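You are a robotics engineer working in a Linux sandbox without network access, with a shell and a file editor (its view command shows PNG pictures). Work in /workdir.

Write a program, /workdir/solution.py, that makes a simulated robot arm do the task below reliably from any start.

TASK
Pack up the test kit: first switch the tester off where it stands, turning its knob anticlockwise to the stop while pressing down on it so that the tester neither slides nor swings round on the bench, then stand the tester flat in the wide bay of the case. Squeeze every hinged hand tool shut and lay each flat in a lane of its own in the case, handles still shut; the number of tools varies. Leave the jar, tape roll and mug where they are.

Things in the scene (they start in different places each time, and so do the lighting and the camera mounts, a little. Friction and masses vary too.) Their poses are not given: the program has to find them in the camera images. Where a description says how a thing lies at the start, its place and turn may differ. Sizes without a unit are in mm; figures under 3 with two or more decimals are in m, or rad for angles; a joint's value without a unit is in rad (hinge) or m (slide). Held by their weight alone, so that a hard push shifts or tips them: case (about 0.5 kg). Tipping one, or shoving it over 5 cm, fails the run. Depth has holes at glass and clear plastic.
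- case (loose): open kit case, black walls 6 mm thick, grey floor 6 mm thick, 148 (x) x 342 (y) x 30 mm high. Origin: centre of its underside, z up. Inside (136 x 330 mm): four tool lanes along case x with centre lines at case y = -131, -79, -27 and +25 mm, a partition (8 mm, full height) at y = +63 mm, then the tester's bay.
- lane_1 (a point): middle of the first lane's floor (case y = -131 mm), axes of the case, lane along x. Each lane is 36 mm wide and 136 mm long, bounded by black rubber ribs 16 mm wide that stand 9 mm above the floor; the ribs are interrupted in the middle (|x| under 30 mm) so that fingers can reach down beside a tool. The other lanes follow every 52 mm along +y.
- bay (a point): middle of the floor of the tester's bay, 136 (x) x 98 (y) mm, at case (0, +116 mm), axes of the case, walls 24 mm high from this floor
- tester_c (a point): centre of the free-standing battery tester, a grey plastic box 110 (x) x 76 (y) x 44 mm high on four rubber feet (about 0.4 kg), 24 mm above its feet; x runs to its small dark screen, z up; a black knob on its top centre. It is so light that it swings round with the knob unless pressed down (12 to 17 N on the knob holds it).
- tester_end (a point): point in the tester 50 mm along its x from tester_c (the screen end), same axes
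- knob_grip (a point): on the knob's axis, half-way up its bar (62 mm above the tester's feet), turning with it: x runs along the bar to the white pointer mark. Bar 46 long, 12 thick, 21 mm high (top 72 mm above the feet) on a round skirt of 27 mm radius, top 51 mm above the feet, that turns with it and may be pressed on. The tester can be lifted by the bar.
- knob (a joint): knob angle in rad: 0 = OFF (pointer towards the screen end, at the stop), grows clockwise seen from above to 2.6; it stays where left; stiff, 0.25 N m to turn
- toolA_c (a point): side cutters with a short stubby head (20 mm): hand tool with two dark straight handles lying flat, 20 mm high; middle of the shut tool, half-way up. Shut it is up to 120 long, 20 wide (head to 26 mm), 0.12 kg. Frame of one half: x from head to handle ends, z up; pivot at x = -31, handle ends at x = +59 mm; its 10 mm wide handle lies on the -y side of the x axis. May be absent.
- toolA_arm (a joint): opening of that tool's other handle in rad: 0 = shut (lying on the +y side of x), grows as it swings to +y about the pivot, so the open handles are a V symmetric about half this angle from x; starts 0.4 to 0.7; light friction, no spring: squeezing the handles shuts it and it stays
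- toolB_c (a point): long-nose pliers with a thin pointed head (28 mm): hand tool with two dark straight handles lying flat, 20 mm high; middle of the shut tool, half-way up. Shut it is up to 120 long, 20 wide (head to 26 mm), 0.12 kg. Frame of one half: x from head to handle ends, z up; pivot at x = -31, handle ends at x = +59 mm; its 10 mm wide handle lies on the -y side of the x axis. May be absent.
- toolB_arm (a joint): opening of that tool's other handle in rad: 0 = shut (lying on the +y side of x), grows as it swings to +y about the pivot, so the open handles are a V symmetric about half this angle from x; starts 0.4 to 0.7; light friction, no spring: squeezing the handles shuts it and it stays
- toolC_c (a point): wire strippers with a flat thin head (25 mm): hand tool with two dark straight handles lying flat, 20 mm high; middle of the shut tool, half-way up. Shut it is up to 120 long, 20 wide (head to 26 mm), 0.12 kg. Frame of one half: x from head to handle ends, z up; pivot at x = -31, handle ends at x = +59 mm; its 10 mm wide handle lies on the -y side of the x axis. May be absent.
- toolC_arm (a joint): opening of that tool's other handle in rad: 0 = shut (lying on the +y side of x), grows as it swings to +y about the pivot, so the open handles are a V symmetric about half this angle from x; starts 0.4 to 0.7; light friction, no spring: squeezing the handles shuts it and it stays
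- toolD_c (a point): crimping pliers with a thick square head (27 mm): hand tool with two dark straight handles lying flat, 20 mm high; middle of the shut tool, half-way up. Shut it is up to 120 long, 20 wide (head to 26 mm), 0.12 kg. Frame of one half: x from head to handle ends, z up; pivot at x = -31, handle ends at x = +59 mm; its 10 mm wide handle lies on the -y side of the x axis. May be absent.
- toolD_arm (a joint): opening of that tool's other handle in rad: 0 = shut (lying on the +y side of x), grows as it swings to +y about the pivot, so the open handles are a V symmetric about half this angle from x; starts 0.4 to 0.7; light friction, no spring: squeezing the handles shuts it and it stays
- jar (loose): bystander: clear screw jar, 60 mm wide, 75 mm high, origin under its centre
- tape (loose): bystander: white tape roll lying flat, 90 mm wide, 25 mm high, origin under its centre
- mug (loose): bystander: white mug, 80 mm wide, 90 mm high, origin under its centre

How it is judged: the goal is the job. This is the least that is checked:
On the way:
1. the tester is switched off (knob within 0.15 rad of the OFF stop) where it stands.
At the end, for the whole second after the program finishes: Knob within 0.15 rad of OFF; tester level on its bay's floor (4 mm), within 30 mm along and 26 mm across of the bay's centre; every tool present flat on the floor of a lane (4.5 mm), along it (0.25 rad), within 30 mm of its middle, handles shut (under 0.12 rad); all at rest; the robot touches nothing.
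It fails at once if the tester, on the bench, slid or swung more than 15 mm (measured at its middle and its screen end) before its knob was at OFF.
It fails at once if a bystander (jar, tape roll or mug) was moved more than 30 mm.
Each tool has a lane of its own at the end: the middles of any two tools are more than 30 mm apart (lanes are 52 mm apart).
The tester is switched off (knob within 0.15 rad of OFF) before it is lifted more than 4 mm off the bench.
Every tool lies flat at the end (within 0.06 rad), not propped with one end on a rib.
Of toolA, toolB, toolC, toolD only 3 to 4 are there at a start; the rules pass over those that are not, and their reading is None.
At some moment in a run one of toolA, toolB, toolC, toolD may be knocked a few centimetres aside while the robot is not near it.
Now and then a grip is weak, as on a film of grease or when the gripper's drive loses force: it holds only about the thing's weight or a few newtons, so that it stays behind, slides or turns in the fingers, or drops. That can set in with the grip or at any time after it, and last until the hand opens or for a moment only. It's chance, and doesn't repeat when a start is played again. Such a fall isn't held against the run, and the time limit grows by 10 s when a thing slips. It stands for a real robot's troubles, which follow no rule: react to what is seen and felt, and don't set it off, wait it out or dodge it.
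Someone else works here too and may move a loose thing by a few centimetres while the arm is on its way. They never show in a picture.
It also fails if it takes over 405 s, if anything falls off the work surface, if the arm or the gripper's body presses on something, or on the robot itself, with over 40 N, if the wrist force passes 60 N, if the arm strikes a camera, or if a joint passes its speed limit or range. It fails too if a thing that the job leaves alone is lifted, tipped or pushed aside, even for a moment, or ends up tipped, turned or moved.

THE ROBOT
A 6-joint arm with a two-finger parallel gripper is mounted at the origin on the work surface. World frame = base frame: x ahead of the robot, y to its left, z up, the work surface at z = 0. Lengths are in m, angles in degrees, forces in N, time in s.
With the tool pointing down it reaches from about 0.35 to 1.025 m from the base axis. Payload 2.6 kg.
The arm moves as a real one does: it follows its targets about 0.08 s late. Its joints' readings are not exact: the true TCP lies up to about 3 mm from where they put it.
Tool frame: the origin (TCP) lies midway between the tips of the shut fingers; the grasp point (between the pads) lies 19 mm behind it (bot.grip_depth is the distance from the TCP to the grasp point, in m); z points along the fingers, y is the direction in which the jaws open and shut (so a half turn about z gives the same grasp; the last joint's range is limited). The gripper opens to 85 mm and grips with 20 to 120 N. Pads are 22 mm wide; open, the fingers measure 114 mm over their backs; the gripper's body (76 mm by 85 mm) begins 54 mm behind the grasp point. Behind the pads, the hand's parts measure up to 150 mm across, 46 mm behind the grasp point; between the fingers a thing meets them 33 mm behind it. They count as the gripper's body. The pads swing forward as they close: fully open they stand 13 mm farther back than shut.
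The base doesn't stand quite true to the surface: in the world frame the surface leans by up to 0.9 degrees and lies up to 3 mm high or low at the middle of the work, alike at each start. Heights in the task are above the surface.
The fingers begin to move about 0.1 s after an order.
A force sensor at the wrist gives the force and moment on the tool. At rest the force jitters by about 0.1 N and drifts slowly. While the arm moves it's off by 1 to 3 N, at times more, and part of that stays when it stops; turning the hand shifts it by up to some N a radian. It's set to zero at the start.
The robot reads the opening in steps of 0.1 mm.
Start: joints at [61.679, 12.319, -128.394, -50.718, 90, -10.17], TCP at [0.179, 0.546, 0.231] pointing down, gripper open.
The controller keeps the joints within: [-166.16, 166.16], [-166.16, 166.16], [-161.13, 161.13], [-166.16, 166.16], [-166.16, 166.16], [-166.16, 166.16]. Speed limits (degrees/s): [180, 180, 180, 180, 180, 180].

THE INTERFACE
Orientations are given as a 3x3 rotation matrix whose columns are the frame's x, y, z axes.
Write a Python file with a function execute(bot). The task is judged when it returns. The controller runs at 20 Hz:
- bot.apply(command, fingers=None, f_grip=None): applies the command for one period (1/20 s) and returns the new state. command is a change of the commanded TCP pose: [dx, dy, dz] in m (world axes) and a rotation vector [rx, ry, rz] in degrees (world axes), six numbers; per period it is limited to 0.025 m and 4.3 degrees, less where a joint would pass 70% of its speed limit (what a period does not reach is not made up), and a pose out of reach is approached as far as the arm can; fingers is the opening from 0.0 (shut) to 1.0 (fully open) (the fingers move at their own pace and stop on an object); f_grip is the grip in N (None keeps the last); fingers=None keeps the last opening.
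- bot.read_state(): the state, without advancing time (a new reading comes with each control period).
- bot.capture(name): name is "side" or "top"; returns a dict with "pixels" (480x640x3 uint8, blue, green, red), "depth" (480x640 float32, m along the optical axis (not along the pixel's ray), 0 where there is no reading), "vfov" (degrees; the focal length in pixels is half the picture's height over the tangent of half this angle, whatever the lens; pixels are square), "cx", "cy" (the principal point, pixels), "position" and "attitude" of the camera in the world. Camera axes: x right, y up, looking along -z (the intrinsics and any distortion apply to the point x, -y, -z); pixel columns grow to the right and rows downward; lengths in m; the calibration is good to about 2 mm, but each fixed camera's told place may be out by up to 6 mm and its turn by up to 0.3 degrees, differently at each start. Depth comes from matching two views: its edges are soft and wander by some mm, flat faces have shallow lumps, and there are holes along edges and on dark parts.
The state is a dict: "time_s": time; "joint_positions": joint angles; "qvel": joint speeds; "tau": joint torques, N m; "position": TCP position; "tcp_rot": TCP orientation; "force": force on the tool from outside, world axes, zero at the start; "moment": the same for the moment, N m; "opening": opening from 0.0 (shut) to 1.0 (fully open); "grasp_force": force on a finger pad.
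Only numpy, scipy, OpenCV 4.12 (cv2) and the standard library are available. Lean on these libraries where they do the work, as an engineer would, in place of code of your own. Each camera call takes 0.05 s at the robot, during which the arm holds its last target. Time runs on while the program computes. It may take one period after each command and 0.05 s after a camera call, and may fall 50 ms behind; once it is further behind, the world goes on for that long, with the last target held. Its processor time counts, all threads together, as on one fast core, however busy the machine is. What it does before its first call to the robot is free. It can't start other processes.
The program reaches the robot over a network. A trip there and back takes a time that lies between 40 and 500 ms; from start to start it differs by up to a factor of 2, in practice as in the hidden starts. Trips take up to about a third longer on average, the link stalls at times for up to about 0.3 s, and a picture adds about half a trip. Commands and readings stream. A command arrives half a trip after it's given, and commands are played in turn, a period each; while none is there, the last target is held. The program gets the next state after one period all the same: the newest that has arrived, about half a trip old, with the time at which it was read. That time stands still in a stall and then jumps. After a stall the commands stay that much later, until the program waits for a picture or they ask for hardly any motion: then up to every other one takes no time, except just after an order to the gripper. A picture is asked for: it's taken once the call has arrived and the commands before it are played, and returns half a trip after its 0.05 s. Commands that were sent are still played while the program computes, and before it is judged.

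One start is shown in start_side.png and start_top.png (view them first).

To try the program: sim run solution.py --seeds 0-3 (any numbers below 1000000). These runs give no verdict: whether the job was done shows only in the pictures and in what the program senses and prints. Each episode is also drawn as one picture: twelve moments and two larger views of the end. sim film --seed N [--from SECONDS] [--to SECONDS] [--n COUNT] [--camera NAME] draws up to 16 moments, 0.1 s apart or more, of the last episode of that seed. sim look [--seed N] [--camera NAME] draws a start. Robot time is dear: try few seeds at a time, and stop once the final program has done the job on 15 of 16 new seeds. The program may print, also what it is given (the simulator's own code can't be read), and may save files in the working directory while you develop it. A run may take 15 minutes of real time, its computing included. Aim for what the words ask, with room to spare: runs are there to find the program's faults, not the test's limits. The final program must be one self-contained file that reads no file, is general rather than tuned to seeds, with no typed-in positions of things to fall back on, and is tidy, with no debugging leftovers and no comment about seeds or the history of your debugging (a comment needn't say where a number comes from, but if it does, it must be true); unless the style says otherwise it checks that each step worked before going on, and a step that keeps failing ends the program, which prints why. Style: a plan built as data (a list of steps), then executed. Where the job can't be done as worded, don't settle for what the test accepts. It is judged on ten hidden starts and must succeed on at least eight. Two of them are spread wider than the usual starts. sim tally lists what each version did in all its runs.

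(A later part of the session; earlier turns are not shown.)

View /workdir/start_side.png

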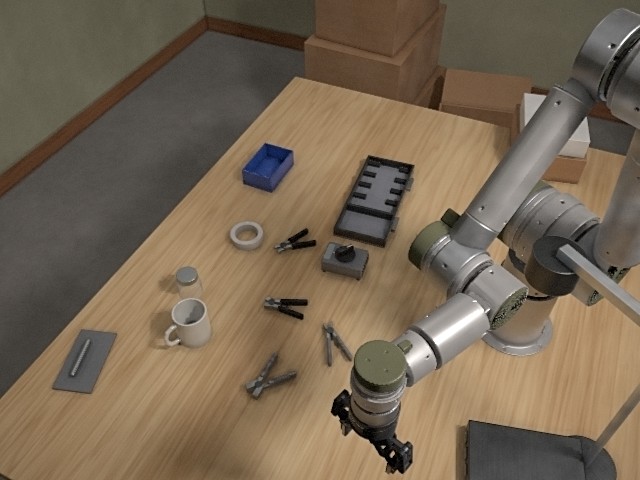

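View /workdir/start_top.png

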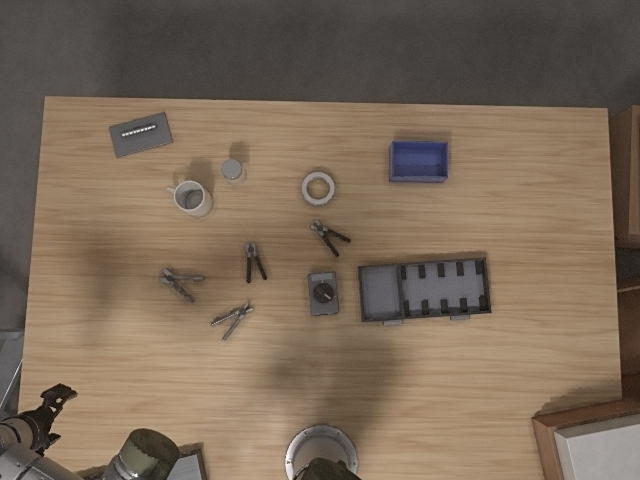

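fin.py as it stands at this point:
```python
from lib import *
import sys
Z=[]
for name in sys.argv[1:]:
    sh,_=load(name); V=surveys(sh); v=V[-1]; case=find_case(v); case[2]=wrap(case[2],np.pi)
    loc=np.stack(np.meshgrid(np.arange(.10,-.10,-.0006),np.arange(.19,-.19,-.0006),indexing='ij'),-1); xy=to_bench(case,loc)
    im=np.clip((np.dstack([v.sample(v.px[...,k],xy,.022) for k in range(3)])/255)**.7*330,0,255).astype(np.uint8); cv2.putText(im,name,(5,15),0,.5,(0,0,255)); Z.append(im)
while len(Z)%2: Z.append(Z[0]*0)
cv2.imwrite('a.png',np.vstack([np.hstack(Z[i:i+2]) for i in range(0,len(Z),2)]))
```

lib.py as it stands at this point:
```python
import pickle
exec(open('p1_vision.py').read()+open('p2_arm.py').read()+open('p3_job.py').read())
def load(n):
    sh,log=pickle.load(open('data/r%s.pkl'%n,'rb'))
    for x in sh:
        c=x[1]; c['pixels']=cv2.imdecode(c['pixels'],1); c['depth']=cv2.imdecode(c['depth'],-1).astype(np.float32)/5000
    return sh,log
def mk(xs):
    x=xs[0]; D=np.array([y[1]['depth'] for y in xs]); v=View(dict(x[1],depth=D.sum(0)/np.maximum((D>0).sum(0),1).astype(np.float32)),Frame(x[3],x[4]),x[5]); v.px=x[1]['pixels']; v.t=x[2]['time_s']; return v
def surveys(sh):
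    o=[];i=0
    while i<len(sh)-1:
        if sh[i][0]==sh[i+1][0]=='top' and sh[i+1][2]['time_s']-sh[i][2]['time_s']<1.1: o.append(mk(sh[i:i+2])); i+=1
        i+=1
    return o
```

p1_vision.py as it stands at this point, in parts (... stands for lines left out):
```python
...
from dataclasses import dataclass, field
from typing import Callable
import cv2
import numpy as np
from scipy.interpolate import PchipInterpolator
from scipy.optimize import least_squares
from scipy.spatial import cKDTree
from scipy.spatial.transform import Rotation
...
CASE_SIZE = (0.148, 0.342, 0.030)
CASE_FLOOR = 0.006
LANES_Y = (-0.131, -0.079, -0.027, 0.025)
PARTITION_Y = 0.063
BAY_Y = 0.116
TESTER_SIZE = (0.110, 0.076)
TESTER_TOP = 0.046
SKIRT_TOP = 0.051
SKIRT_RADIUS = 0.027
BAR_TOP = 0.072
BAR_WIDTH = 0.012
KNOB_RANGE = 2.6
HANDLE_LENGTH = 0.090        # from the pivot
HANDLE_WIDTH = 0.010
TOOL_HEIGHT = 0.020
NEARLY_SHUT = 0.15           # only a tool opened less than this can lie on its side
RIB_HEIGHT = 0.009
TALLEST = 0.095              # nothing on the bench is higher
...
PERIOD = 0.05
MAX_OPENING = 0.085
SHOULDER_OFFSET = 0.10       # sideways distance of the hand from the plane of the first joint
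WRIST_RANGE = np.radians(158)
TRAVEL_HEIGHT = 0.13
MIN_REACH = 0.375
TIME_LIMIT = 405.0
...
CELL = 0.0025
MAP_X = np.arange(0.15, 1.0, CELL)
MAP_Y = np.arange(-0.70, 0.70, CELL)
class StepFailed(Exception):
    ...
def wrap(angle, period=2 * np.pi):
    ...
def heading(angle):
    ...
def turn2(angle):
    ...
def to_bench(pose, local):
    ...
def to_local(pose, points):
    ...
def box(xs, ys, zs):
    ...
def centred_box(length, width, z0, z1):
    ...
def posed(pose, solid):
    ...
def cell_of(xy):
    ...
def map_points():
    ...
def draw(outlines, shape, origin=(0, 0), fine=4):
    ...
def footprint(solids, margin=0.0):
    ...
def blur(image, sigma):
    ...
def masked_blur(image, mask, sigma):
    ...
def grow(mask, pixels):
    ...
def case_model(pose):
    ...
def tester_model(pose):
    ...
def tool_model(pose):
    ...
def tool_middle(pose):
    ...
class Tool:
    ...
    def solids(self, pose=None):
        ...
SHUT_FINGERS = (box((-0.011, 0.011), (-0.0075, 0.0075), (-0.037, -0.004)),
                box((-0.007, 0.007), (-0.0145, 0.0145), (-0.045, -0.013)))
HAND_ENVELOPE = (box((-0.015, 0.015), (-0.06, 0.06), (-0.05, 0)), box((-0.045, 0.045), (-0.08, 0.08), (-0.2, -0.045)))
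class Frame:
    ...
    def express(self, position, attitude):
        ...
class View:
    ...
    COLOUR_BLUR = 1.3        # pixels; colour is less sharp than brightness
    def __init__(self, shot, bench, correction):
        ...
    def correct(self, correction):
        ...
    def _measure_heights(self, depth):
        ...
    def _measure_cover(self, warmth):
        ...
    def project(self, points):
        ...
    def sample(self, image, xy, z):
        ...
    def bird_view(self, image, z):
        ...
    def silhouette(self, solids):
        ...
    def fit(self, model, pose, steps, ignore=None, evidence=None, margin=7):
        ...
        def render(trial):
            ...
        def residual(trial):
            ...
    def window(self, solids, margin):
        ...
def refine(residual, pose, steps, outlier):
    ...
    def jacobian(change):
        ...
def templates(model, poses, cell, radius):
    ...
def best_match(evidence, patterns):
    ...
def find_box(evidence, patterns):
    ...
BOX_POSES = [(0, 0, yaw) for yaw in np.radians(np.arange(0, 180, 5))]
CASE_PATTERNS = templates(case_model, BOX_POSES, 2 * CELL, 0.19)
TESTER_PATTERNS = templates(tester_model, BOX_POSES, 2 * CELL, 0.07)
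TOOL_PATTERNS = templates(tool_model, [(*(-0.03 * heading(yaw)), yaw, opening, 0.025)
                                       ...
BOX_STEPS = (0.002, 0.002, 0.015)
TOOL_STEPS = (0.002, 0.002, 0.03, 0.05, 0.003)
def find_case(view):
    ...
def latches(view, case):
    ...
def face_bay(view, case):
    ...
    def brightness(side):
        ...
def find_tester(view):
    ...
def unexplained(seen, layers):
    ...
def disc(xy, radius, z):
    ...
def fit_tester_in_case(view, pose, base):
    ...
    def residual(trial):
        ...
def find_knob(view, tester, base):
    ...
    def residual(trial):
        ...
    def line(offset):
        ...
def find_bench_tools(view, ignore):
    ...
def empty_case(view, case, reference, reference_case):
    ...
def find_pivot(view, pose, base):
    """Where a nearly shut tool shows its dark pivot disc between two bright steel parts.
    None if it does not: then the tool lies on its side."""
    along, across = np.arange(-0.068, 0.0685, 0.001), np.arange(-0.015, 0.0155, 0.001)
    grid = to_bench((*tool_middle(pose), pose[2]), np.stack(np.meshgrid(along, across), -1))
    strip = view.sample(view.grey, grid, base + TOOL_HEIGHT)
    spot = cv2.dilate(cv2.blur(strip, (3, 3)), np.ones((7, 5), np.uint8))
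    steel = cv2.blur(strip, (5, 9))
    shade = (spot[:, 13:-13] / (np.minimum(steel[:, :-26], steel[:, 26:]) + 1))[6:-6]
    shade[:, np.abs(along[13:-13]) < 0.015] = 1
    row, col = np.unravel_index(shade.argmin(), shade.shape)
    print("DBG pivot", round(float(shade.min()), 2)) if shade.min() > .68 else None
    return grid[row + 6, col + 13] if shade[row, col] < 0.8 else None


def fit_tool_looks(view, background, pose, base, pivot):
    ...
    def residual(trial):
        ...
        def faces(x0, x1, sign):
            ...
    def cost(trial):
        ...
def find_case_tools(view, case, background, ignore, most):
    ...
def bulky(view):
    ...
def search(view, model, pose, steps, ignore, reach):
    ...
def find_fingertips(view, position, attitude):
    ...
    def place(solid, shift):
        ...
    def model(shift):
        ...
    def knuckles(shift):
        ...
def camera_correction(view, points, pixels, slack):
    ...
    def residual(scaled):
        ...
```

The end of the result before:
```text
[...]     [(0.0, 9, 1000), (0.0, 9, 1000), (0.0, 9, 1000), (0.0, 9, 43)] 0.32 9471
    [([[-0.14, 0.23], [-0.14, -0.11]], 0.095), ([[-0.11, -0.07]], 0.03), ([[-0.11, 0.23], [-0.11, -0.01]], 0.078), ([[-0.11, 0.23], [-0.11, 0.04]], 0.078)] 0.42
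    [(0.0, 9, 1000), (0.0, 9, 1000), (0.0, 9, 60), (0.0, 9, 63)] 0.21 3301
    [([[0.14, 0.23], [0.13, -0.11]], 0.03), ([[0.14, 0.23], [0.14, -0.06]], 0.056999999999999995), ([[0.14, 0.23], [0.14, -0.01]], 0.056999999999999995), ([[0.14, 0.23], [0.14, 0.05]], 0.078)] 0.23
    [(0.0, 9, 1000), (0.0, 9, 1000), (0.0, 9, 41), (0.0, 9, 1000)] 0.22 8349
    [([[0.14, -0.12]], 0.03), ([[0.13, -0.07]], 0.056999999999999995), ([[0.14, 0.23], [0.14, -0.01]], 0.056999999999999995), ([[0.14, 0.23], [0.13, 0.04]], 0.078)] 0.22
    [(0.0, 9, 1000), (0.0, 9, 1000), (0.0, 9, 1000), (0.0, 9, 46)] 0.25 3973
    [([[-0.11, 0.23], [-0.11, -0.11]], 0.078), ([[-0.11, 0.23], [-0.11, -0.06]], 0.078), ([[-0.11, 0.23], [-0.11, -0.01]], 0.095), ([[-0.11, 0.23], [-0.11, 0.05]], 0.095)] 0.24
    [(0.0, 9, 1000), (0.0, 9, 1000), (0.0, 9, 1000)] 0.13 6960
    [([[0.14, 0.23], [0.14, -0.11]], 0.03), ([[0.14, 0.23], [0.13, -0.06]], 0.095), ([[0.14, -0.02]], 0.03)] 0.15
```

```bash
cd /workdir; sed -i 's/shade\[row, col\] < 0.8 /shade[row, col] < 0.76 /; s/shade.min() > .68/shade.min() > .62/' p1_vision.py
mk(){ cat p1_vision.py p2_arm.py p3_job.py rec.py hook.py > $1.py; echo "HOOK = Hook($2)" >> $1.py; }
cat > roll.py <<'E'
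_pg = plan_grasp; ST = {'n': 0}
def plan_grasp(scene, tool):
    if ST['n'] == 0: tool.on_side = True
    return _pg(scene, tool)
_to = Job.tip_over
def to2(s): ST['n'] += 1; _to(s)
Job.tip_over = to2
E
cat > short.py <<'E'
_mp = make_plan
def make_plan(job): return _mp(job)[:NSTEPS]
E
mk fA "{0:('d',.06,8,12)}"; cat short.py >> fA.py; echo NSTEPS=4 >> fA.py
mk fB "{0:('d',.085,8,12)}"; cat short.py >> fB.py; echo NSTEPS=4 >> fB.py
mk fC "{0:('d',.03,8,12)}"; cat roll.py short.py >> fC.py; echo NSTEPS=8 >> fC.py
mk fD "{}"; cat roll.py short.py >> fD.py; echo NSTEPS=8 >> fD.py
set -- 5 9 10 8; for f in fA fB fC fD; do sim run $f.py --seeds $1 > $f.log 2>&1 & shift; done; wait; cat f?.log | grep -v "DBG cam"
```

```text
seed 5: ran (105.44 s, 5.53 s of it while the program computed)
  peaks (forces smoothed over 0.04 s; joint_speed as a share of its limit): {'wrist_N': 25.05, 'joint_speed': 0.55}; upsets: ['toolD knocked at 56.1 s']
  printed:
    DBG survey 0.7 [ 0.53  -0.304  6.226] [0.4721 0.0064 0.5325] 0.0 bench 4 [] side 0
    DBG survey 32.4 [ 0.532 -0.307  6.227] [0.4734 0.0045 0.537 ] 0.0 bench 4 [] side 0
    DBG knob 0.835
    DBG skirt [0.4746 0.0053 0.0512] [-5.9  3.1 14.9] 0.84
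    DBG stop 53.4 -0.067 0.354 F [14.3 14.7 15.7 16.4 17. ] 11.0 0.18
    DBG survey 58.5 [ 0.532 -0.307  6.227] [0.4735 0.0041 0.5483] 0.0 bench 4 [] side 0
    DBG knob -0.086
    FAULT 0 ('d', 0.06, 8, 12) 70.1
    72 s, stand the tester in its bay: it slipped out of the fingers
    DBG survey 76.6 [ 0.532 -0.308  6.223] [ 0.5274 -0.1916 -0.0334] 0.019 bench 4 [] side 0
    DBG early 0.0133
    DBG down 96.8 True 0.0123 0.0103
    DBG survey 103.0 [ 0.533 -0.308  6.222] [ 0.5268 -0.1855  3.0443] 0.006 bench 4 [] side 0
    Packed the tester and 4 tools in 103 s
    saved data/r1317.pkl
seed 5 drawn, picture: /workdir/pics/film_24_5.png
1 run
seed 9: ran (117.92 s, 5.36 s of it while the program computed)
  peaks (forces smoothed over 0.04 s; joint_speed as a share of its limit): {'wrist_N': 22.19, 'joint_speed': 0.41}; upsets: ['tester was moved 22 mm at 4.1 s', 'toolD knocked at 39.2 s']
  printed:
    DBG survey 0.6 [ 0.493 -0.277  0.066] [0.3877 0.2943 1.0605] 0.0 bench 4 [] side 0
    DBG survey 38.7 [ 0.486 -0.281  0.066] [0.362  0.2789 1.0448] 0.0 bench 4 [] side 0
    DBG knob 1.495
    DBG skirt [0.3629 0.2804 0.0515] [-2.3  1.4 10.9] 1.49
    DBG stop 65.4 -0.033 0.467 F [11.7 12.6 14.4 17.8 18.4] 11.7 0.3
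    DBG survey 69.1 [ 0.486 -0.282  0.066] [0.3629 0.2769 1.0549] 0.0 bench 4 [] side 0
    DBG knob 0.052
    FAULT 0 ('d', 0.085, 8, 12) 80.9
    83 s, stand the tester in its bay: it slipped out of the fingers
    DBG survey 87.4 [ 0.486 -0.281  0.068] [ 0.4491 -0.174   0.0486] 0.017 bench 4 [] side 0
    DBG early 0.009
    DBG down 109.4 True 0.0082 0.0106
    DBG survey 115.4 [ 0.487 -0.282  0.06 ] [ 0.4664 -0.1624  0.0509] 0.006 bench 4 [] side 0
    Packed the tester and 4 tools in 115 s
    saved data/r7240.pkl
seed 9 drawn, picture: /workdir/pics/film_27_9.png
1 run
seed 10: ran (306.14 s, 11.07 s of it while the program computed)
  peaks (forces smoothed over 0.04 s; joint_speed as a share of its limit): {'wrist_N': 22.58, 'joint_speed': 0.55}; upsets: ['toolB knocked at 17.0 s']
  printed:
    DBG survey 0.7 [ 0.523 -0.268  6.195] [0.591  0.0343 2.5374] 0.0 bench 4 [] side 0
    DBG survey 32.7 [ 0.523 -0.27   6.194] [0.5915 0.0334 2.5406] 0.0 bench 4 [] side 0
    DBG knob 1.087
    DBG skirt [0.592  0.0323 0.0512] [-10.9   0.5  14.3] 1.09
    DBG stop 63.7 -0.062 0.345 F [11.5 12.3 12.9 13.6 14.4] 10.8 0.19
    DBG survey 68.9 [ 0.523 -0.27   6.194] [0.5925 0.0328 2.5595] 0.0 bench 4 [] side 0
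    DBG knob 0.015
    FAULT 0 ('d', 0.03, 8, 12) 82.0
    84 s, stand the tester in its bay: it slipped out of the fingers
    DBG survey 88.2 [ 0.523 -0.27   6.194] [ 0.5372 -0.1481  3.0515] 0.006 bench 4 [] side 0
    DBG grasp 91.5 [0.453 0.455 3.043 0.546 0.021] 0.062 0.0 0.009 inf
    DBG tip [0.4852 0.5811 0.0158] [ 57.  59. -88. -37.  36.  25.]
    DBG pivot 0.79
    DBG survey 113.8 [ 0.523 -0.27   6.194] [ 0.5372 -0.1481  3.0521] 0.006 bench 4 [] side 1
    DBG grasp 116.7 [0.451 0.296 3.862 0.446 0.016] 0.059 0.0 0.009 inf
    DBG down 140.0 True 0.0002 0.0188
    DBG pivot 0.81
    DBG pivot 0.62
    DBG survey 147.2 [ 0.523 -0.27   6.194] [ 0.5373 -0.1481  3.0525] 0.006 bench 3 [(0, [-3.0, 2.0], -3.13, 0.01, 0.006)] side 1
    DBG grasp 149.6 [0.508 0.606 3.876 0.028 0.02 ] 0.039 0.0 0.009 inf
    DBG tip [0.56   0.4924 0.0157] [ 48.  59. -90. -38.  36.  25.]
    DBG pivot 0.82
    DBG survey 174.4 [ 0.523 -0.27   6.194] [ 0.5373 -0.1481  3.053 ] 0.006 bench 3 [(0, [-3.0, 2.0], -3.13, 0.01, 0.006)] side 1
    DBG grasp 177.6 [0.56  0.177 2.633 0.584 0.027] 0.062 0.0 0.009 inf
    DBG down 200.7 True 0.0003 0.0188
    DBG pivot 0.82
    DBG pivot 0.67
    DBG survey 207.7 [ 0.523 -0.27   6.194] [ 0.5374 -0.149   3.0586] 0.006 bench 2 [(1, [-3.0, -1.0], -3.14, 0.0, 0.006), (0, [-3.0, 2.0], -3.14, 0.0, 0.006)] side 1
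    DBG grasp 210.6 [0.6   0.493 3.703 0.033 0.022] 0.04 0.0 0.009 0.055
    DBG tip [0.5032 0.5821 0.0159] [ 56.  60. -86. -36.  36.  24.]
    DBG pivot 0.68
    DBG survey 233.7 [ 0.523 -0.27   6.194] [ 0.5372 -0.1483  3.0544] 0.006 bench 2 [(1, [-3.0, -1.0], 3.14, 0.0, 0.006), (0, [-3.0, 2.0], -3.11, 0.0, 0.006)] side 0
    DBG grasp 236.1 [0.529 0.608 3.856 0.028 0.019] 0.039 0.0 0.009 inf
    DBG down 261.3 True -0.0002 0.0188
    DBG pivot 0.72
    DBG pivot 0.66
    DBG pivot 0.63
    DBG survey 268.0 [ 0.523 -0.27   6.194] [ 0.5373 -0.1481  3.0516] 0.006 bench 1 [(2, [-1.0, 1.0], 3.13, 0.02, 0.006), (1, [-3.0, -1.0], 3.14, 0.0, 0.006), (0, [-3.0, 2.0], -3.14, 0.01, 0.006)] side 0
    DBG grasp 271.1 [0.61  0.263 0.709 0.454 0.019] 0.059 0.0 0.009 0.047
    DBG down 297.1 True -0.0005 0.0188
    DBG pivot 0.72
    DBG pivot 0.67
    DBG pivot 0.65
    DBG survey 303.6 [ 0.523 -0.27   6.194] [ 0.5372 -0.1481  3.0556] 0.006 bench 0 [(2, [-1.0, 1.0], 3.13, 0.01, 0.006), (1, [-3.0, -1.0], 3.14, 0.0, 0.006), (0, [-3.0, 1.0], -3.1, 0.0, 0.006), (3, [4.0, 0.0], -0.04, 0.0, 0.006)] side 0
    Packed the tester and 4 tools in 304 s
    saved data/r2360.pkl
seed 10 drawn, picture: /workdir/pics/film_25_10.png
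1 run
seed 8: ran (222.98 s, 9.0 s of it while the program computed)
  peaks (forces smoothed over 0.04 s; joint_speed as a share of its limit): {'wrist_N': 38.84, 'joint_speed': 0.59}; upsets: ['tester was moved 16 mm at 4.0 s', 'toolD knocked at 30.4 s']
  printed:
    DBG survey 0.9 [ 0.488 -0.222  0.065] [0.4236 0.2354 0.3388] 0.0 bench 4 [] side 0
    DBG survey 46.8 [ 0.488 -0.221  0.065] [0.4323 0.2495 0.3297] 0.0 bench 4 [] side 0
    DBG knob 1.201
    DBG skirt [0.4318 0.2482 0.051 ] [-20.8 -11.8  30.8] 1.2
    DBG skirt [0.4318 0.2487 0.0526] [-2.8 -2.3  6.4] 1.2
    DBG stop 80.0 -0.057 0.435 F [12.1 15.9 26.8 27.8 28.1] 29.0 0.27
    DBG survey 84.4 [ 0.488 -0.221  0.065] [0.4338 0.2526 0.3687] 0.0 bench 4 [] side 0
    DBG knob -0.015
    DBG down 107.5 True -0.0001 0.0105
    DBG survey 113.7 [ 0.488 -0.222  0.063] [ 0.4798 -0.1035  0.0587] 0.006 bench 4 [] side 0
    DBG grasp 117.0 [0.429 0.073 1.147 0.497 0.018] 0.061 0.0 0.009 inf
    DBG tip [0.4103 0.2672 0.0154] [  43.   45. -129.  -55.   39.   35.]
    DBG pivot 0.92
    DBG survey 140.4 [ 0.488 -0.222  0.063] [ 0.4798 -0.1036  0.0614] 0.006 bench 4 [] side 1
    DBG grasp 143.4 [0.374 0.264 0.339 0.023 0.018] 0.039 0.0 0.009 inf
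    DBG tip [0.4332 0.1578 0.015 ] [  30.   45. -133.  -57.   40.   37.]
    DBG pivot 0.84
    DBG survey 167.9 [ 0.488 -0.222  0.063] [ 0.4798 -0.1035  0.0575] 0.006 bench 4 [] side 1
    DBG grasp 171.5 [0.471 0.146 3.258 0.    0.017] 0.038 0.0 0.009 inf
    DBG tip [0.4133 0.2628 0.0152] [  42.   45. -129.  -56.   39.   35.]
    DBG pivot 0.86
    DBG survey 194.5 [ 0.488 -0.222  0.063] [ 0.4798 -0.1036  0.0586] 0.006 bench 4 [] side 1
    DBG grasp 197.4 [0.452 0.259 3.49  0.    0.018] 0.038 0.0 0.009 inf
    DBG tip [0.3858 0.3679 0.0153] [  53.   47. -124.  -53.   39.   33.]
    DBG pivot 0.92
    DBG survey 220.1 [ 0.488 -0.222  0.063] [ 0.4799 -0.1035  0.0575] 0.006 bench 4 [] side 1
    Stopped: could not stow tool 1: the pictures do not show it done
    saved data/r1928.pkl
seed 8 drawn, picture: /workdir/pics/film_26_8.png
1 run
```

```bash
cd /workdir; python3 fin.py 1317 7240 2360; python3 - <<'E'
from lib import *
Z=[]
for n,L in ((2360,[(113.8,.508,.606),(174.4,.6,.493),(233.7,.529,.608)]),(1928,[(140.4,.374,.264),(167.9,.471,.146),(194.5,.452,.259),(220,.42,.37)])):
  sh,_=load(n); V=surveys(sh)
  for t,x,y in L:
    v=min(V,key=lambda v:abs(v.t-t)); u,w=v.project(np.array([x,y,.01])).astype(int)
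    Z.append(cv2.resize(v.px[w-45:w+45,u-45:u+45],(450,450),interpolation=cv2.INTER_CUBIC))
Z.append(Z[0]*0)
cv2.imwrite('b.png',np.vstack([np.hstack(Z[:4]),np.hstack(Z[4:])]))
E
sim film --seed 8 --from 156 --to 164 --n 12
```

View /workdir/a.png

View /workdir/b.png

```text
picture: /workdir/pics/part_0_8.png
```

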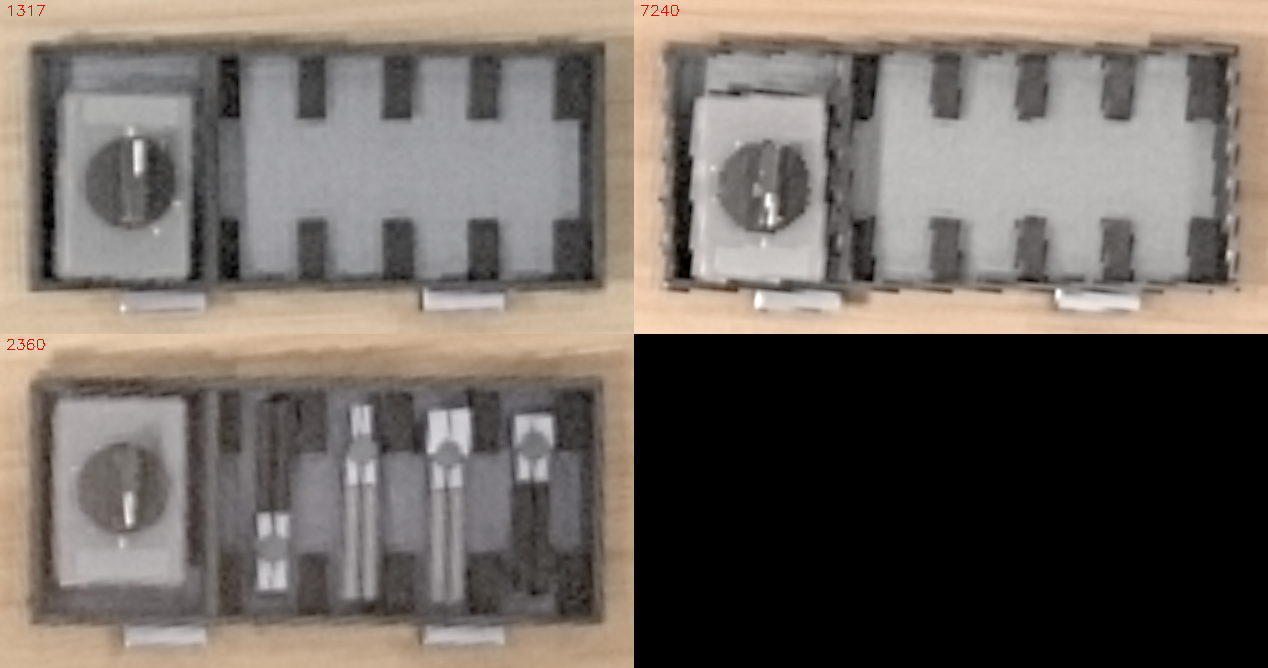

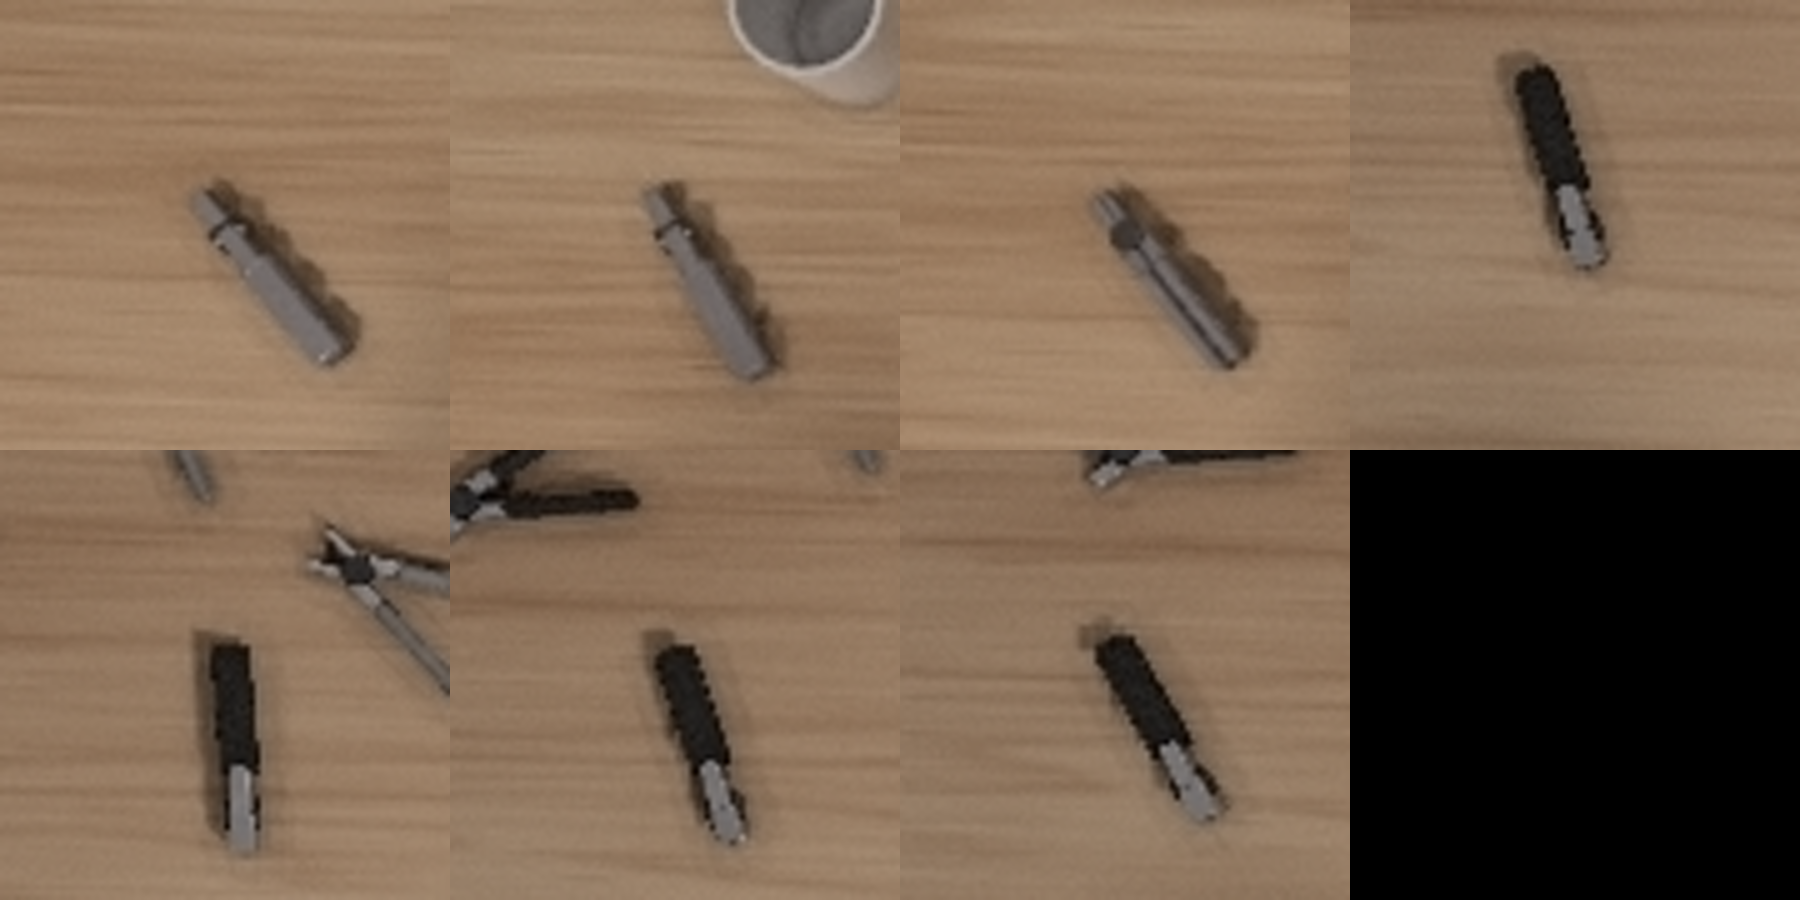

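View /workdir/pics/part_0_8.png

```bash
cd /workdir; python3 - <<'E'
from lib import *
np.set_printoptions(suppress=True)
sh,log=load(1928)
for g,f,s in log[::4]:
    if 128<s['time_s']<136 or 155<s['time_s']<163: print(round(s['time_s'],1),(g*1000).round(1),s['force'].round(1),round(s['opening']*85,1))
for g,f,s in log[::10]:
    if 59<s['time_s']<81: print(round(s['time_s'],1),(g*1000).round(2),(s['position']*1000).round(2),s['force'].round(1),s['moment'][2].round(2),s['joint_positions'][4:].round(2),round(s['opening']*85,1))
E
```

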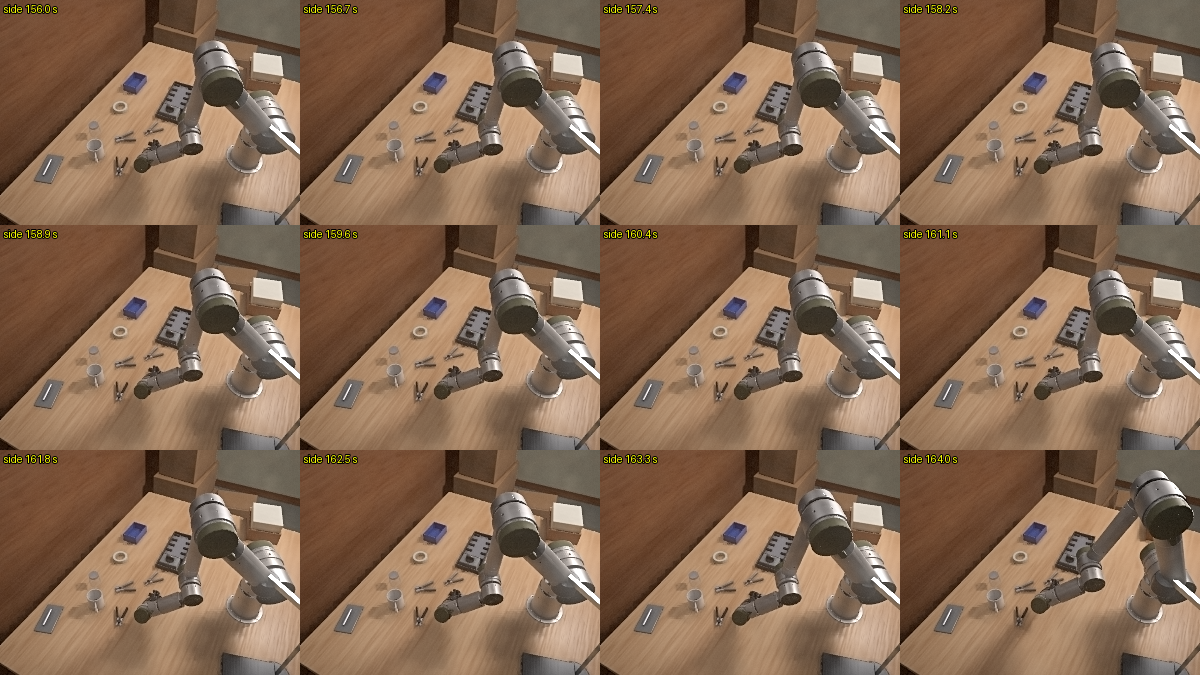

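```text
128.2 [410.  267.5  32. ] [-2.5  3.3 -3.3] 18.4
128.4 [410.  267.5  32. ] [-1.7  3.4 -3.4] 18.4
128.6 [410.  267.5  32. ] [-2.2  3.8 -2.9] 18.4
128.8 [410.  267.5  32. ] [-2.3  3.5 -2.9] 18.4
129.0 [410.  267.5  32. ] [-2.4  3.4 -3.2] 18.4
129.2 [410.  267.5  32. ] [-2.   3.6 -3. ] 18.4
129.4 [410.  267.5  32. ] [-2.1  3.6 -3. ] 18.4
129.6 [410.  267.5  31.5] [-2.2  3.8 -3. ] 18.4
129.8 [410.  267.5  30.6] [-2.2  3.9 -3. ] 18.4
130.0 [410.  267.5  29.7] [-2.2  3.6 -3.2] 18.4
130.2 [410.  267.5  28.8] [-2.1  3.7 -3. ] 18.4
130.4 [410.  267.5  28. ] [-2.4  3.7 -3. ] 18.4
130.6 [410.  267.5  27. ] [-2.1  3.8 -2.7] 18.4
130.8 [410.  267.5  26.2] [-2.4  3.7 -3.2] 18.4
131.0 [410.  267.5  25.3] [-2.2  4.  -3.1] 18.4
131.2 [410.  267.5  24.4] [-2.1  4.1 -2.8] 18.4
131.4 [410.  267.5  23.5] [-1.9  3.5 -3. ] 18.4
131.6 [410.  267.5  22.6] [-2.1  3.9 -3. ] 18.4
131.8 [410.  267.5  21.7] [-2.1  3.6 -2.9] 18.4
132.0 [410.  267.5  20.8] [-2.1  3.9 -2.7] 18.4
132.2 [410.  267.5  19.9] [-2.3  4.  -3. ] 18.4
132.4 [410.  267.5  19. ] [-1.7  3.8 -2.8] 18.4
132.6 [410.  267.5  18.1] [-2.   3.7 -2.8] 18.4
132.8 [410.  267.5  17.2] [-2.4  3.6 -2.8] 18.4
133.0 [410.  267.5  16.3] [-2.2  3.5 -2.8] 18.4
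133.2 [410.  267.5  15.4] [-2.1  3.6 -2.8] 18.4
133.4 [410.  267.5  14.5] [-2.4  3.7 -2.7] 18.4
133.6 [410.  267.5  13.6] [-3.   3.5  0.3] 18.4
133.8 [410.5 266.2  15.7] [-4.4  3.1  6.9] 18.4
134.0 [410.9 265.2  17.4] [-5.7  2.6 12.6] 18.4
134.2 [411.3 264.2  19.1] [-5.3  3.2  9.8] 18.7
134.4 [411.7 263.2  20.7] [-8.7 -0.1 15.6] 22.2
134.6 [411.9 262.7  21.6] [-7.7 -0.3 14.4] 26.3
134.8 [411.9 262.7  21.6] [-6.4 -1.3 12.6] 30.3
135.0 [411.1 264.7  23. ] [-5.2 -0.5 11.6] 32.8
135.2 [409.  270.1  26.8] [-5.3 -0.5 11.3] 32.8
135.4 [406.3 277.   31.6] [-1.1  4.5 -2.1] 33.0
135.6 [404.  283.   35.7] [-2.   3.8 -1.9] 33.0
135.8 [402.8 286.   37.8] [-2.   3.9 -2. ] 33.0
155.0 [432.5 157.5  30.6] [-1.9  4.8 -3. ] 18.9
155.2 [432.5 157.5  30.2] [-2.2  4.9 -3.1] 18.9
155.4 [432.5 157.5  30. ] [-2.1  4.9 -3. ] 18.9
155.6 [432.5 157.5  29.7] [-2.2  4.9 -2.9] 18.9
155.8 [432.5 157.5  28.8] [-2.   4.9 -2.9] 18.9
156.0 [432.5 157.5  28.5] [-1.8  4.9 -3. ] 18.9
156.2 [432.5 157.5  27.7] [-2.   4.8 -2.9] 18.9
156.4 [432.5 157.5  26.9] [-2.   4.9 -3.3] 18.9
156.6 [432.5 157.5  26.5] [-2.   5.  -3.1] 18.9
156.8 [432.5 157.5  25.6] [-2.   5.  -3.1] 18.9
157.0 [432.5 157.5  25.2] [-1.9  5.1 -3. ] 18.9
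157.2 [432.5 157.5  24.4] [-2.   4.9 -3.1] 18.9
157.4 [432.5 157.5  23.7] [-1.9  5.1 -3.2] 18.9
157.6 [432.5 157.5  23.2] [-1.7  4.7 -2.9] 18.9
157.8 [432.5 157.5  22.3] [-2.   4.9 -3. ] 18.9
158.0 [432.5 157.5  21.9] [-1.7  5.1 -2.7] 18.9
158.2 [432.5 157.5  21.1] [-2.   5.2 -3.3] 18.9
158.4 [432.5 157.5  20.3] [-2.   4.8 -2.9] 18.9
158.6 [432.5 157.5  20. ] [-1.9  5.2 -3. ] 18.9
158.8 [432.5 157.5  19.1] [-1.8  5.1 -3.1] 18.9
159.0 [432.5 157.5  18.6] [-1.8  5.  -2.6] 18.9
159.2 [432.5 157.5  17.9] [-1.8  5.  -3.2] 18.9
159.4 [432.5 157.5  17. ] [-2.1  4.9 -3.2] 18.9
159.6 [432.5 157.5  16.7] [-2.1  5.  -3.2] 18.9
159.8 [432.5 157.5  15.8] [-1.7  5.  -3.2] 18.9
160.0 [432.5 157.5  15.3] [-1.9  5.1 -2.8] 18.9
160.2 [432.5 157.5  14.6] [-2.   5.  -3.1] 18.9
160.4 [432.5 157.5  13.8] [-1.8  5.2 -3. ] 18.9
160.6 [432.5 157.5  13.4] [-2.4  5.5 -1.2] 18.9
160.8 [432.6 156.4  16.4] [-7.4  6.4  8.6] 18.9
161.0 [432.8 155.3  18.1] [-9.7  6.4 12. ] 18.9
161.2 [432.9 154.3  19.7] [-8.8  6.1 10.4] 18.9
161.4 [433.1 153.2  21.4] [-6.3 -0.2  3.4] 21.3
161.6 [433.2 152.4  22.7] [-1.7  5.  -1.6] 25.4
161.8 [433.2 152.4  22.7] [-1.6  5.3 -1.8] 29.4
162.0 [433.  153.7  23.6] [-1.6  5.2 -2.1] 33.0
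162.2 [432.3 159.2  27.1] [-1.7  5.  -2. ] 33.0
162.4 [431.3 166.8  32.1] [-1.5  5.3 -1.8] 33.0
162.6 [430.4 173.7  36.6] [-2.   4.9 -2. ] 33.0
162.8 [429.9 177.2  38.9] [-1.9  4.9 -1.7] 33.0
59.4 [432.   248.88  55.  ] [432.48 248.56  58.01] [ 1.2  7.5 -0.1] -0.03 [90.6  67.75] 21.3
59.9 [432.   248.88  54.7 ] [432.48 248.56  58.  ] [1.1 7.7 0.1] -0.04 [90.6  67.75] 19.1
60.4 [432.   248.88  53.68] [432.9  248.72  58.34] [1.1 7.8 0.2] -0.04 [90.6  67.75] 19.1
60.9 [432.   248.88  52.64] [432.71 248.64  56.85] [0.9 7.7 0. ] -0.03 [90.6  67.75] 19.1
61.4 [432.   248.88  51.47] [432.53 248.57  55.7 ] [1.2 7.5 0. ] -0.03 [90.6  67.75] 19.1
61.9 [432.   248.88  50.24] [432.45 248.57  54.49] [ 0.8  7.4 -0.1] -0.03 [90.6  67.75] 19.1
62.4 [432.   248.88  50.96] [432.86 248.7   54.13] [-5.8  5.  12.7] -0.01 [90.58 67.75] 19.1
62.9 [432.   248.88  50.96] [432.48 247.83  54.23] [-20.6  -4.7  32.3] -0.23 [90.44 67.78] 10.7
63.4 [432.   248.88  50.96] [432.46 247.82  54.25] [-19.4  -4.2  30.9] -0.22 [90.44 67.78] 10.7
63.9 [432.   248.88  50.96] [432.99 248.24  54.18] [-7.1  1.7 17.3] -0.02 [90.5  67.75] 14.0
64.4 [432.   248.88  53.96] [433.   248.25  54.2 ] [-7.3  1.9 16. ] -0.01 [90.5  67.75] 14.0
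64.9 [432.   248.88  53.96] [432.64 248.56  56.31] [ 0.   7.2 -1.2] -0.04 [90.59 67.75] 14.0
65.4 [432.   248.88  53.21] [432.99 248.66  57.23] [ 0.   6.9 -1.5] -0.03 [90.59 67.75] 14.0
65.9 [432.   248.88  52.67] [432.99 248.66  57.24] [ 0.   7.  -1.3] -0.04 [90.59 67.75] 14.0
66.4 [432.   248.88  53.63] [432.93 248.62  56.  ] [0.6 7.4 0.8] -0.03 [90.58 67.75] 14.0
66.9 [432.   248.88  53.63] [432.51 248.35  55.84] [-1.6  5.2  6.6] -0.23 [90.56 67.77] 10.6
67.4 [432.   248.88  53.56] [432.51 248.35  55.84] [-1.9  5.3  6.6] -0.23 [90.56 67.77] 10.6
67.9 [432.   248.88  53.34] [432.51 248.35  55.84] [-1.7  5.4  6.6] -0.22 [90.56 67.77] 10.6
68.4 [432.   248.88  53.12] [432.51 248.35  55.84] [-1.8  5.2  6.5] -0.22 [90.56 67.77] 10.6
68.9 [432.   248.88  52.9 ] [432.51 248.35  55.84] [-1.9  5.5  6.4] -0.22 [90.56 67.77] 10.6
69.4 [432.   248.88  52.68] [432.51 248.35  55.84] [-2.   5.4  6.7] -0.22 [90.56 67.77] 10.6
69.9 [432.   248.88  52.46] [432.51 248.35  55.84] [-1.7  5.4  6.7] -0.22 [90.56 67.77] 10.6
70.4 [432.   248.88  52.24] [432.51 248.35  55.84] [-1.7  5.3  6.5] -0.22 [90.56 67.77] 10.6
70.9 [432.   248.88  52.02] [432.51 248.35  55.84] [-1.6  5.4  6.4] -0.22 [90.56 67.77] 10.6
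71.4 [432.   248.88  51.8 ] [432.51 248.35  55.84] [-1.9  5.3  6.5] -0.22 [90.56 67.77] 10.6
71.9 [432.   248.88  51.58] [432.51 248.35  55.85] [-2.1  5.4  5.3] -0.22 [90.56 67.77] 10.6
72.4 [432.   248.88  51.36] [432.55 248.36  55.82] [-3.7  4.7  8.3] -0.23 [90.56 67.78] 10.6
72.9 [432.   248.88  51.16] [432.58 248.38  55.79] [-5.7  3.8 11.7] -0.23 [90.55 67.78] 10.6
73.4 [432.   248.88  51.11] [432.61 248.39  55.76] [-7.2  3.3 14. ] -0.26 [90.55 67.64] 10.6
73.9 [432.   248.88  51.11] [432.47 248.24  55.74] [-10.3   1.2  17.2] -0.26 [90.53 60.68] 10.6
74.4 [432.   248.88  51.11] [432.29 248.02  55.71] [-12.2  -0.4  19.7] -0.25 [90.5  52.09] 10.6
74.9 [432.   248.88  51.11] [432.15 247.77  55.69] [-14.1  -2.6  21.7] -0.26 [90.46 43.49] 10.6
75.4 [432.   248.88  51.11] [432.05 247.51  55.67] [-16.1  -4.5  24.2] -0.26 [90.42 34.9 ] 10.6
75.9 [432.   248.88  51.12] [431.99 247.23  55.66] [-17.   -6.7  25.2] -0.25 [90.38 26.3 ] 10.6
76.4 [432.   248.88  51.22] [431.99 246.96  55.65] [-17.2  -9.3  26.5] -0.25 [90.34 17.71] 10.6
76.9 [432.   248.88  51.38] [432.01 246.73  55.65] [-18.  -11.1  27.7] -0.24 [90.3 10.9] 10.6
77.4 [432.   248.88  51.58] [432.03 246.6   55.65] [-18.1 -12.2  27.7] -0.23 [90.28  6.81] 10.6
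77.9 [432.   248.88  51.79] [432.04 246.51  55.64] [-17.9 -12.7  27.5] -0.24 [90.26  4.36] 10.6
78.4 [432.   248.88  51.99] [432.06 246.46  55.65] [-18.1 -12.7  27.5] -0.23 [90.25  2.63] 10.6
78.9 [432.   248.88  52.2 ] [432.08 246.4   55.65] [-17.8 -13.4  27.8] -0.23 [90.24  0.91] 10.6
79.4 [432.   248.88  52.42] [432.09 246.35  55.65] [-18.1 -13.5  27.9] -0.23 [90.23 -0.81] 10.6
79.9 [432.   248.88  52.64] [432.12 246.29  55.65] [-18.2 -13.7  27.8] -0.27 [90.22 -2.52] 10.6
80.4 [432.   248.88  53.52] [432.8  247.4   55.78] [-3.3 -2.6 12.2] -0.47 [90.39 -4.11] 10.6
80.9 [432.   248.88  53.52] [431.63 248.26  55.67] [-1.5  3.   0.1] -0.06 [90.59 -3.32] 25.7
```

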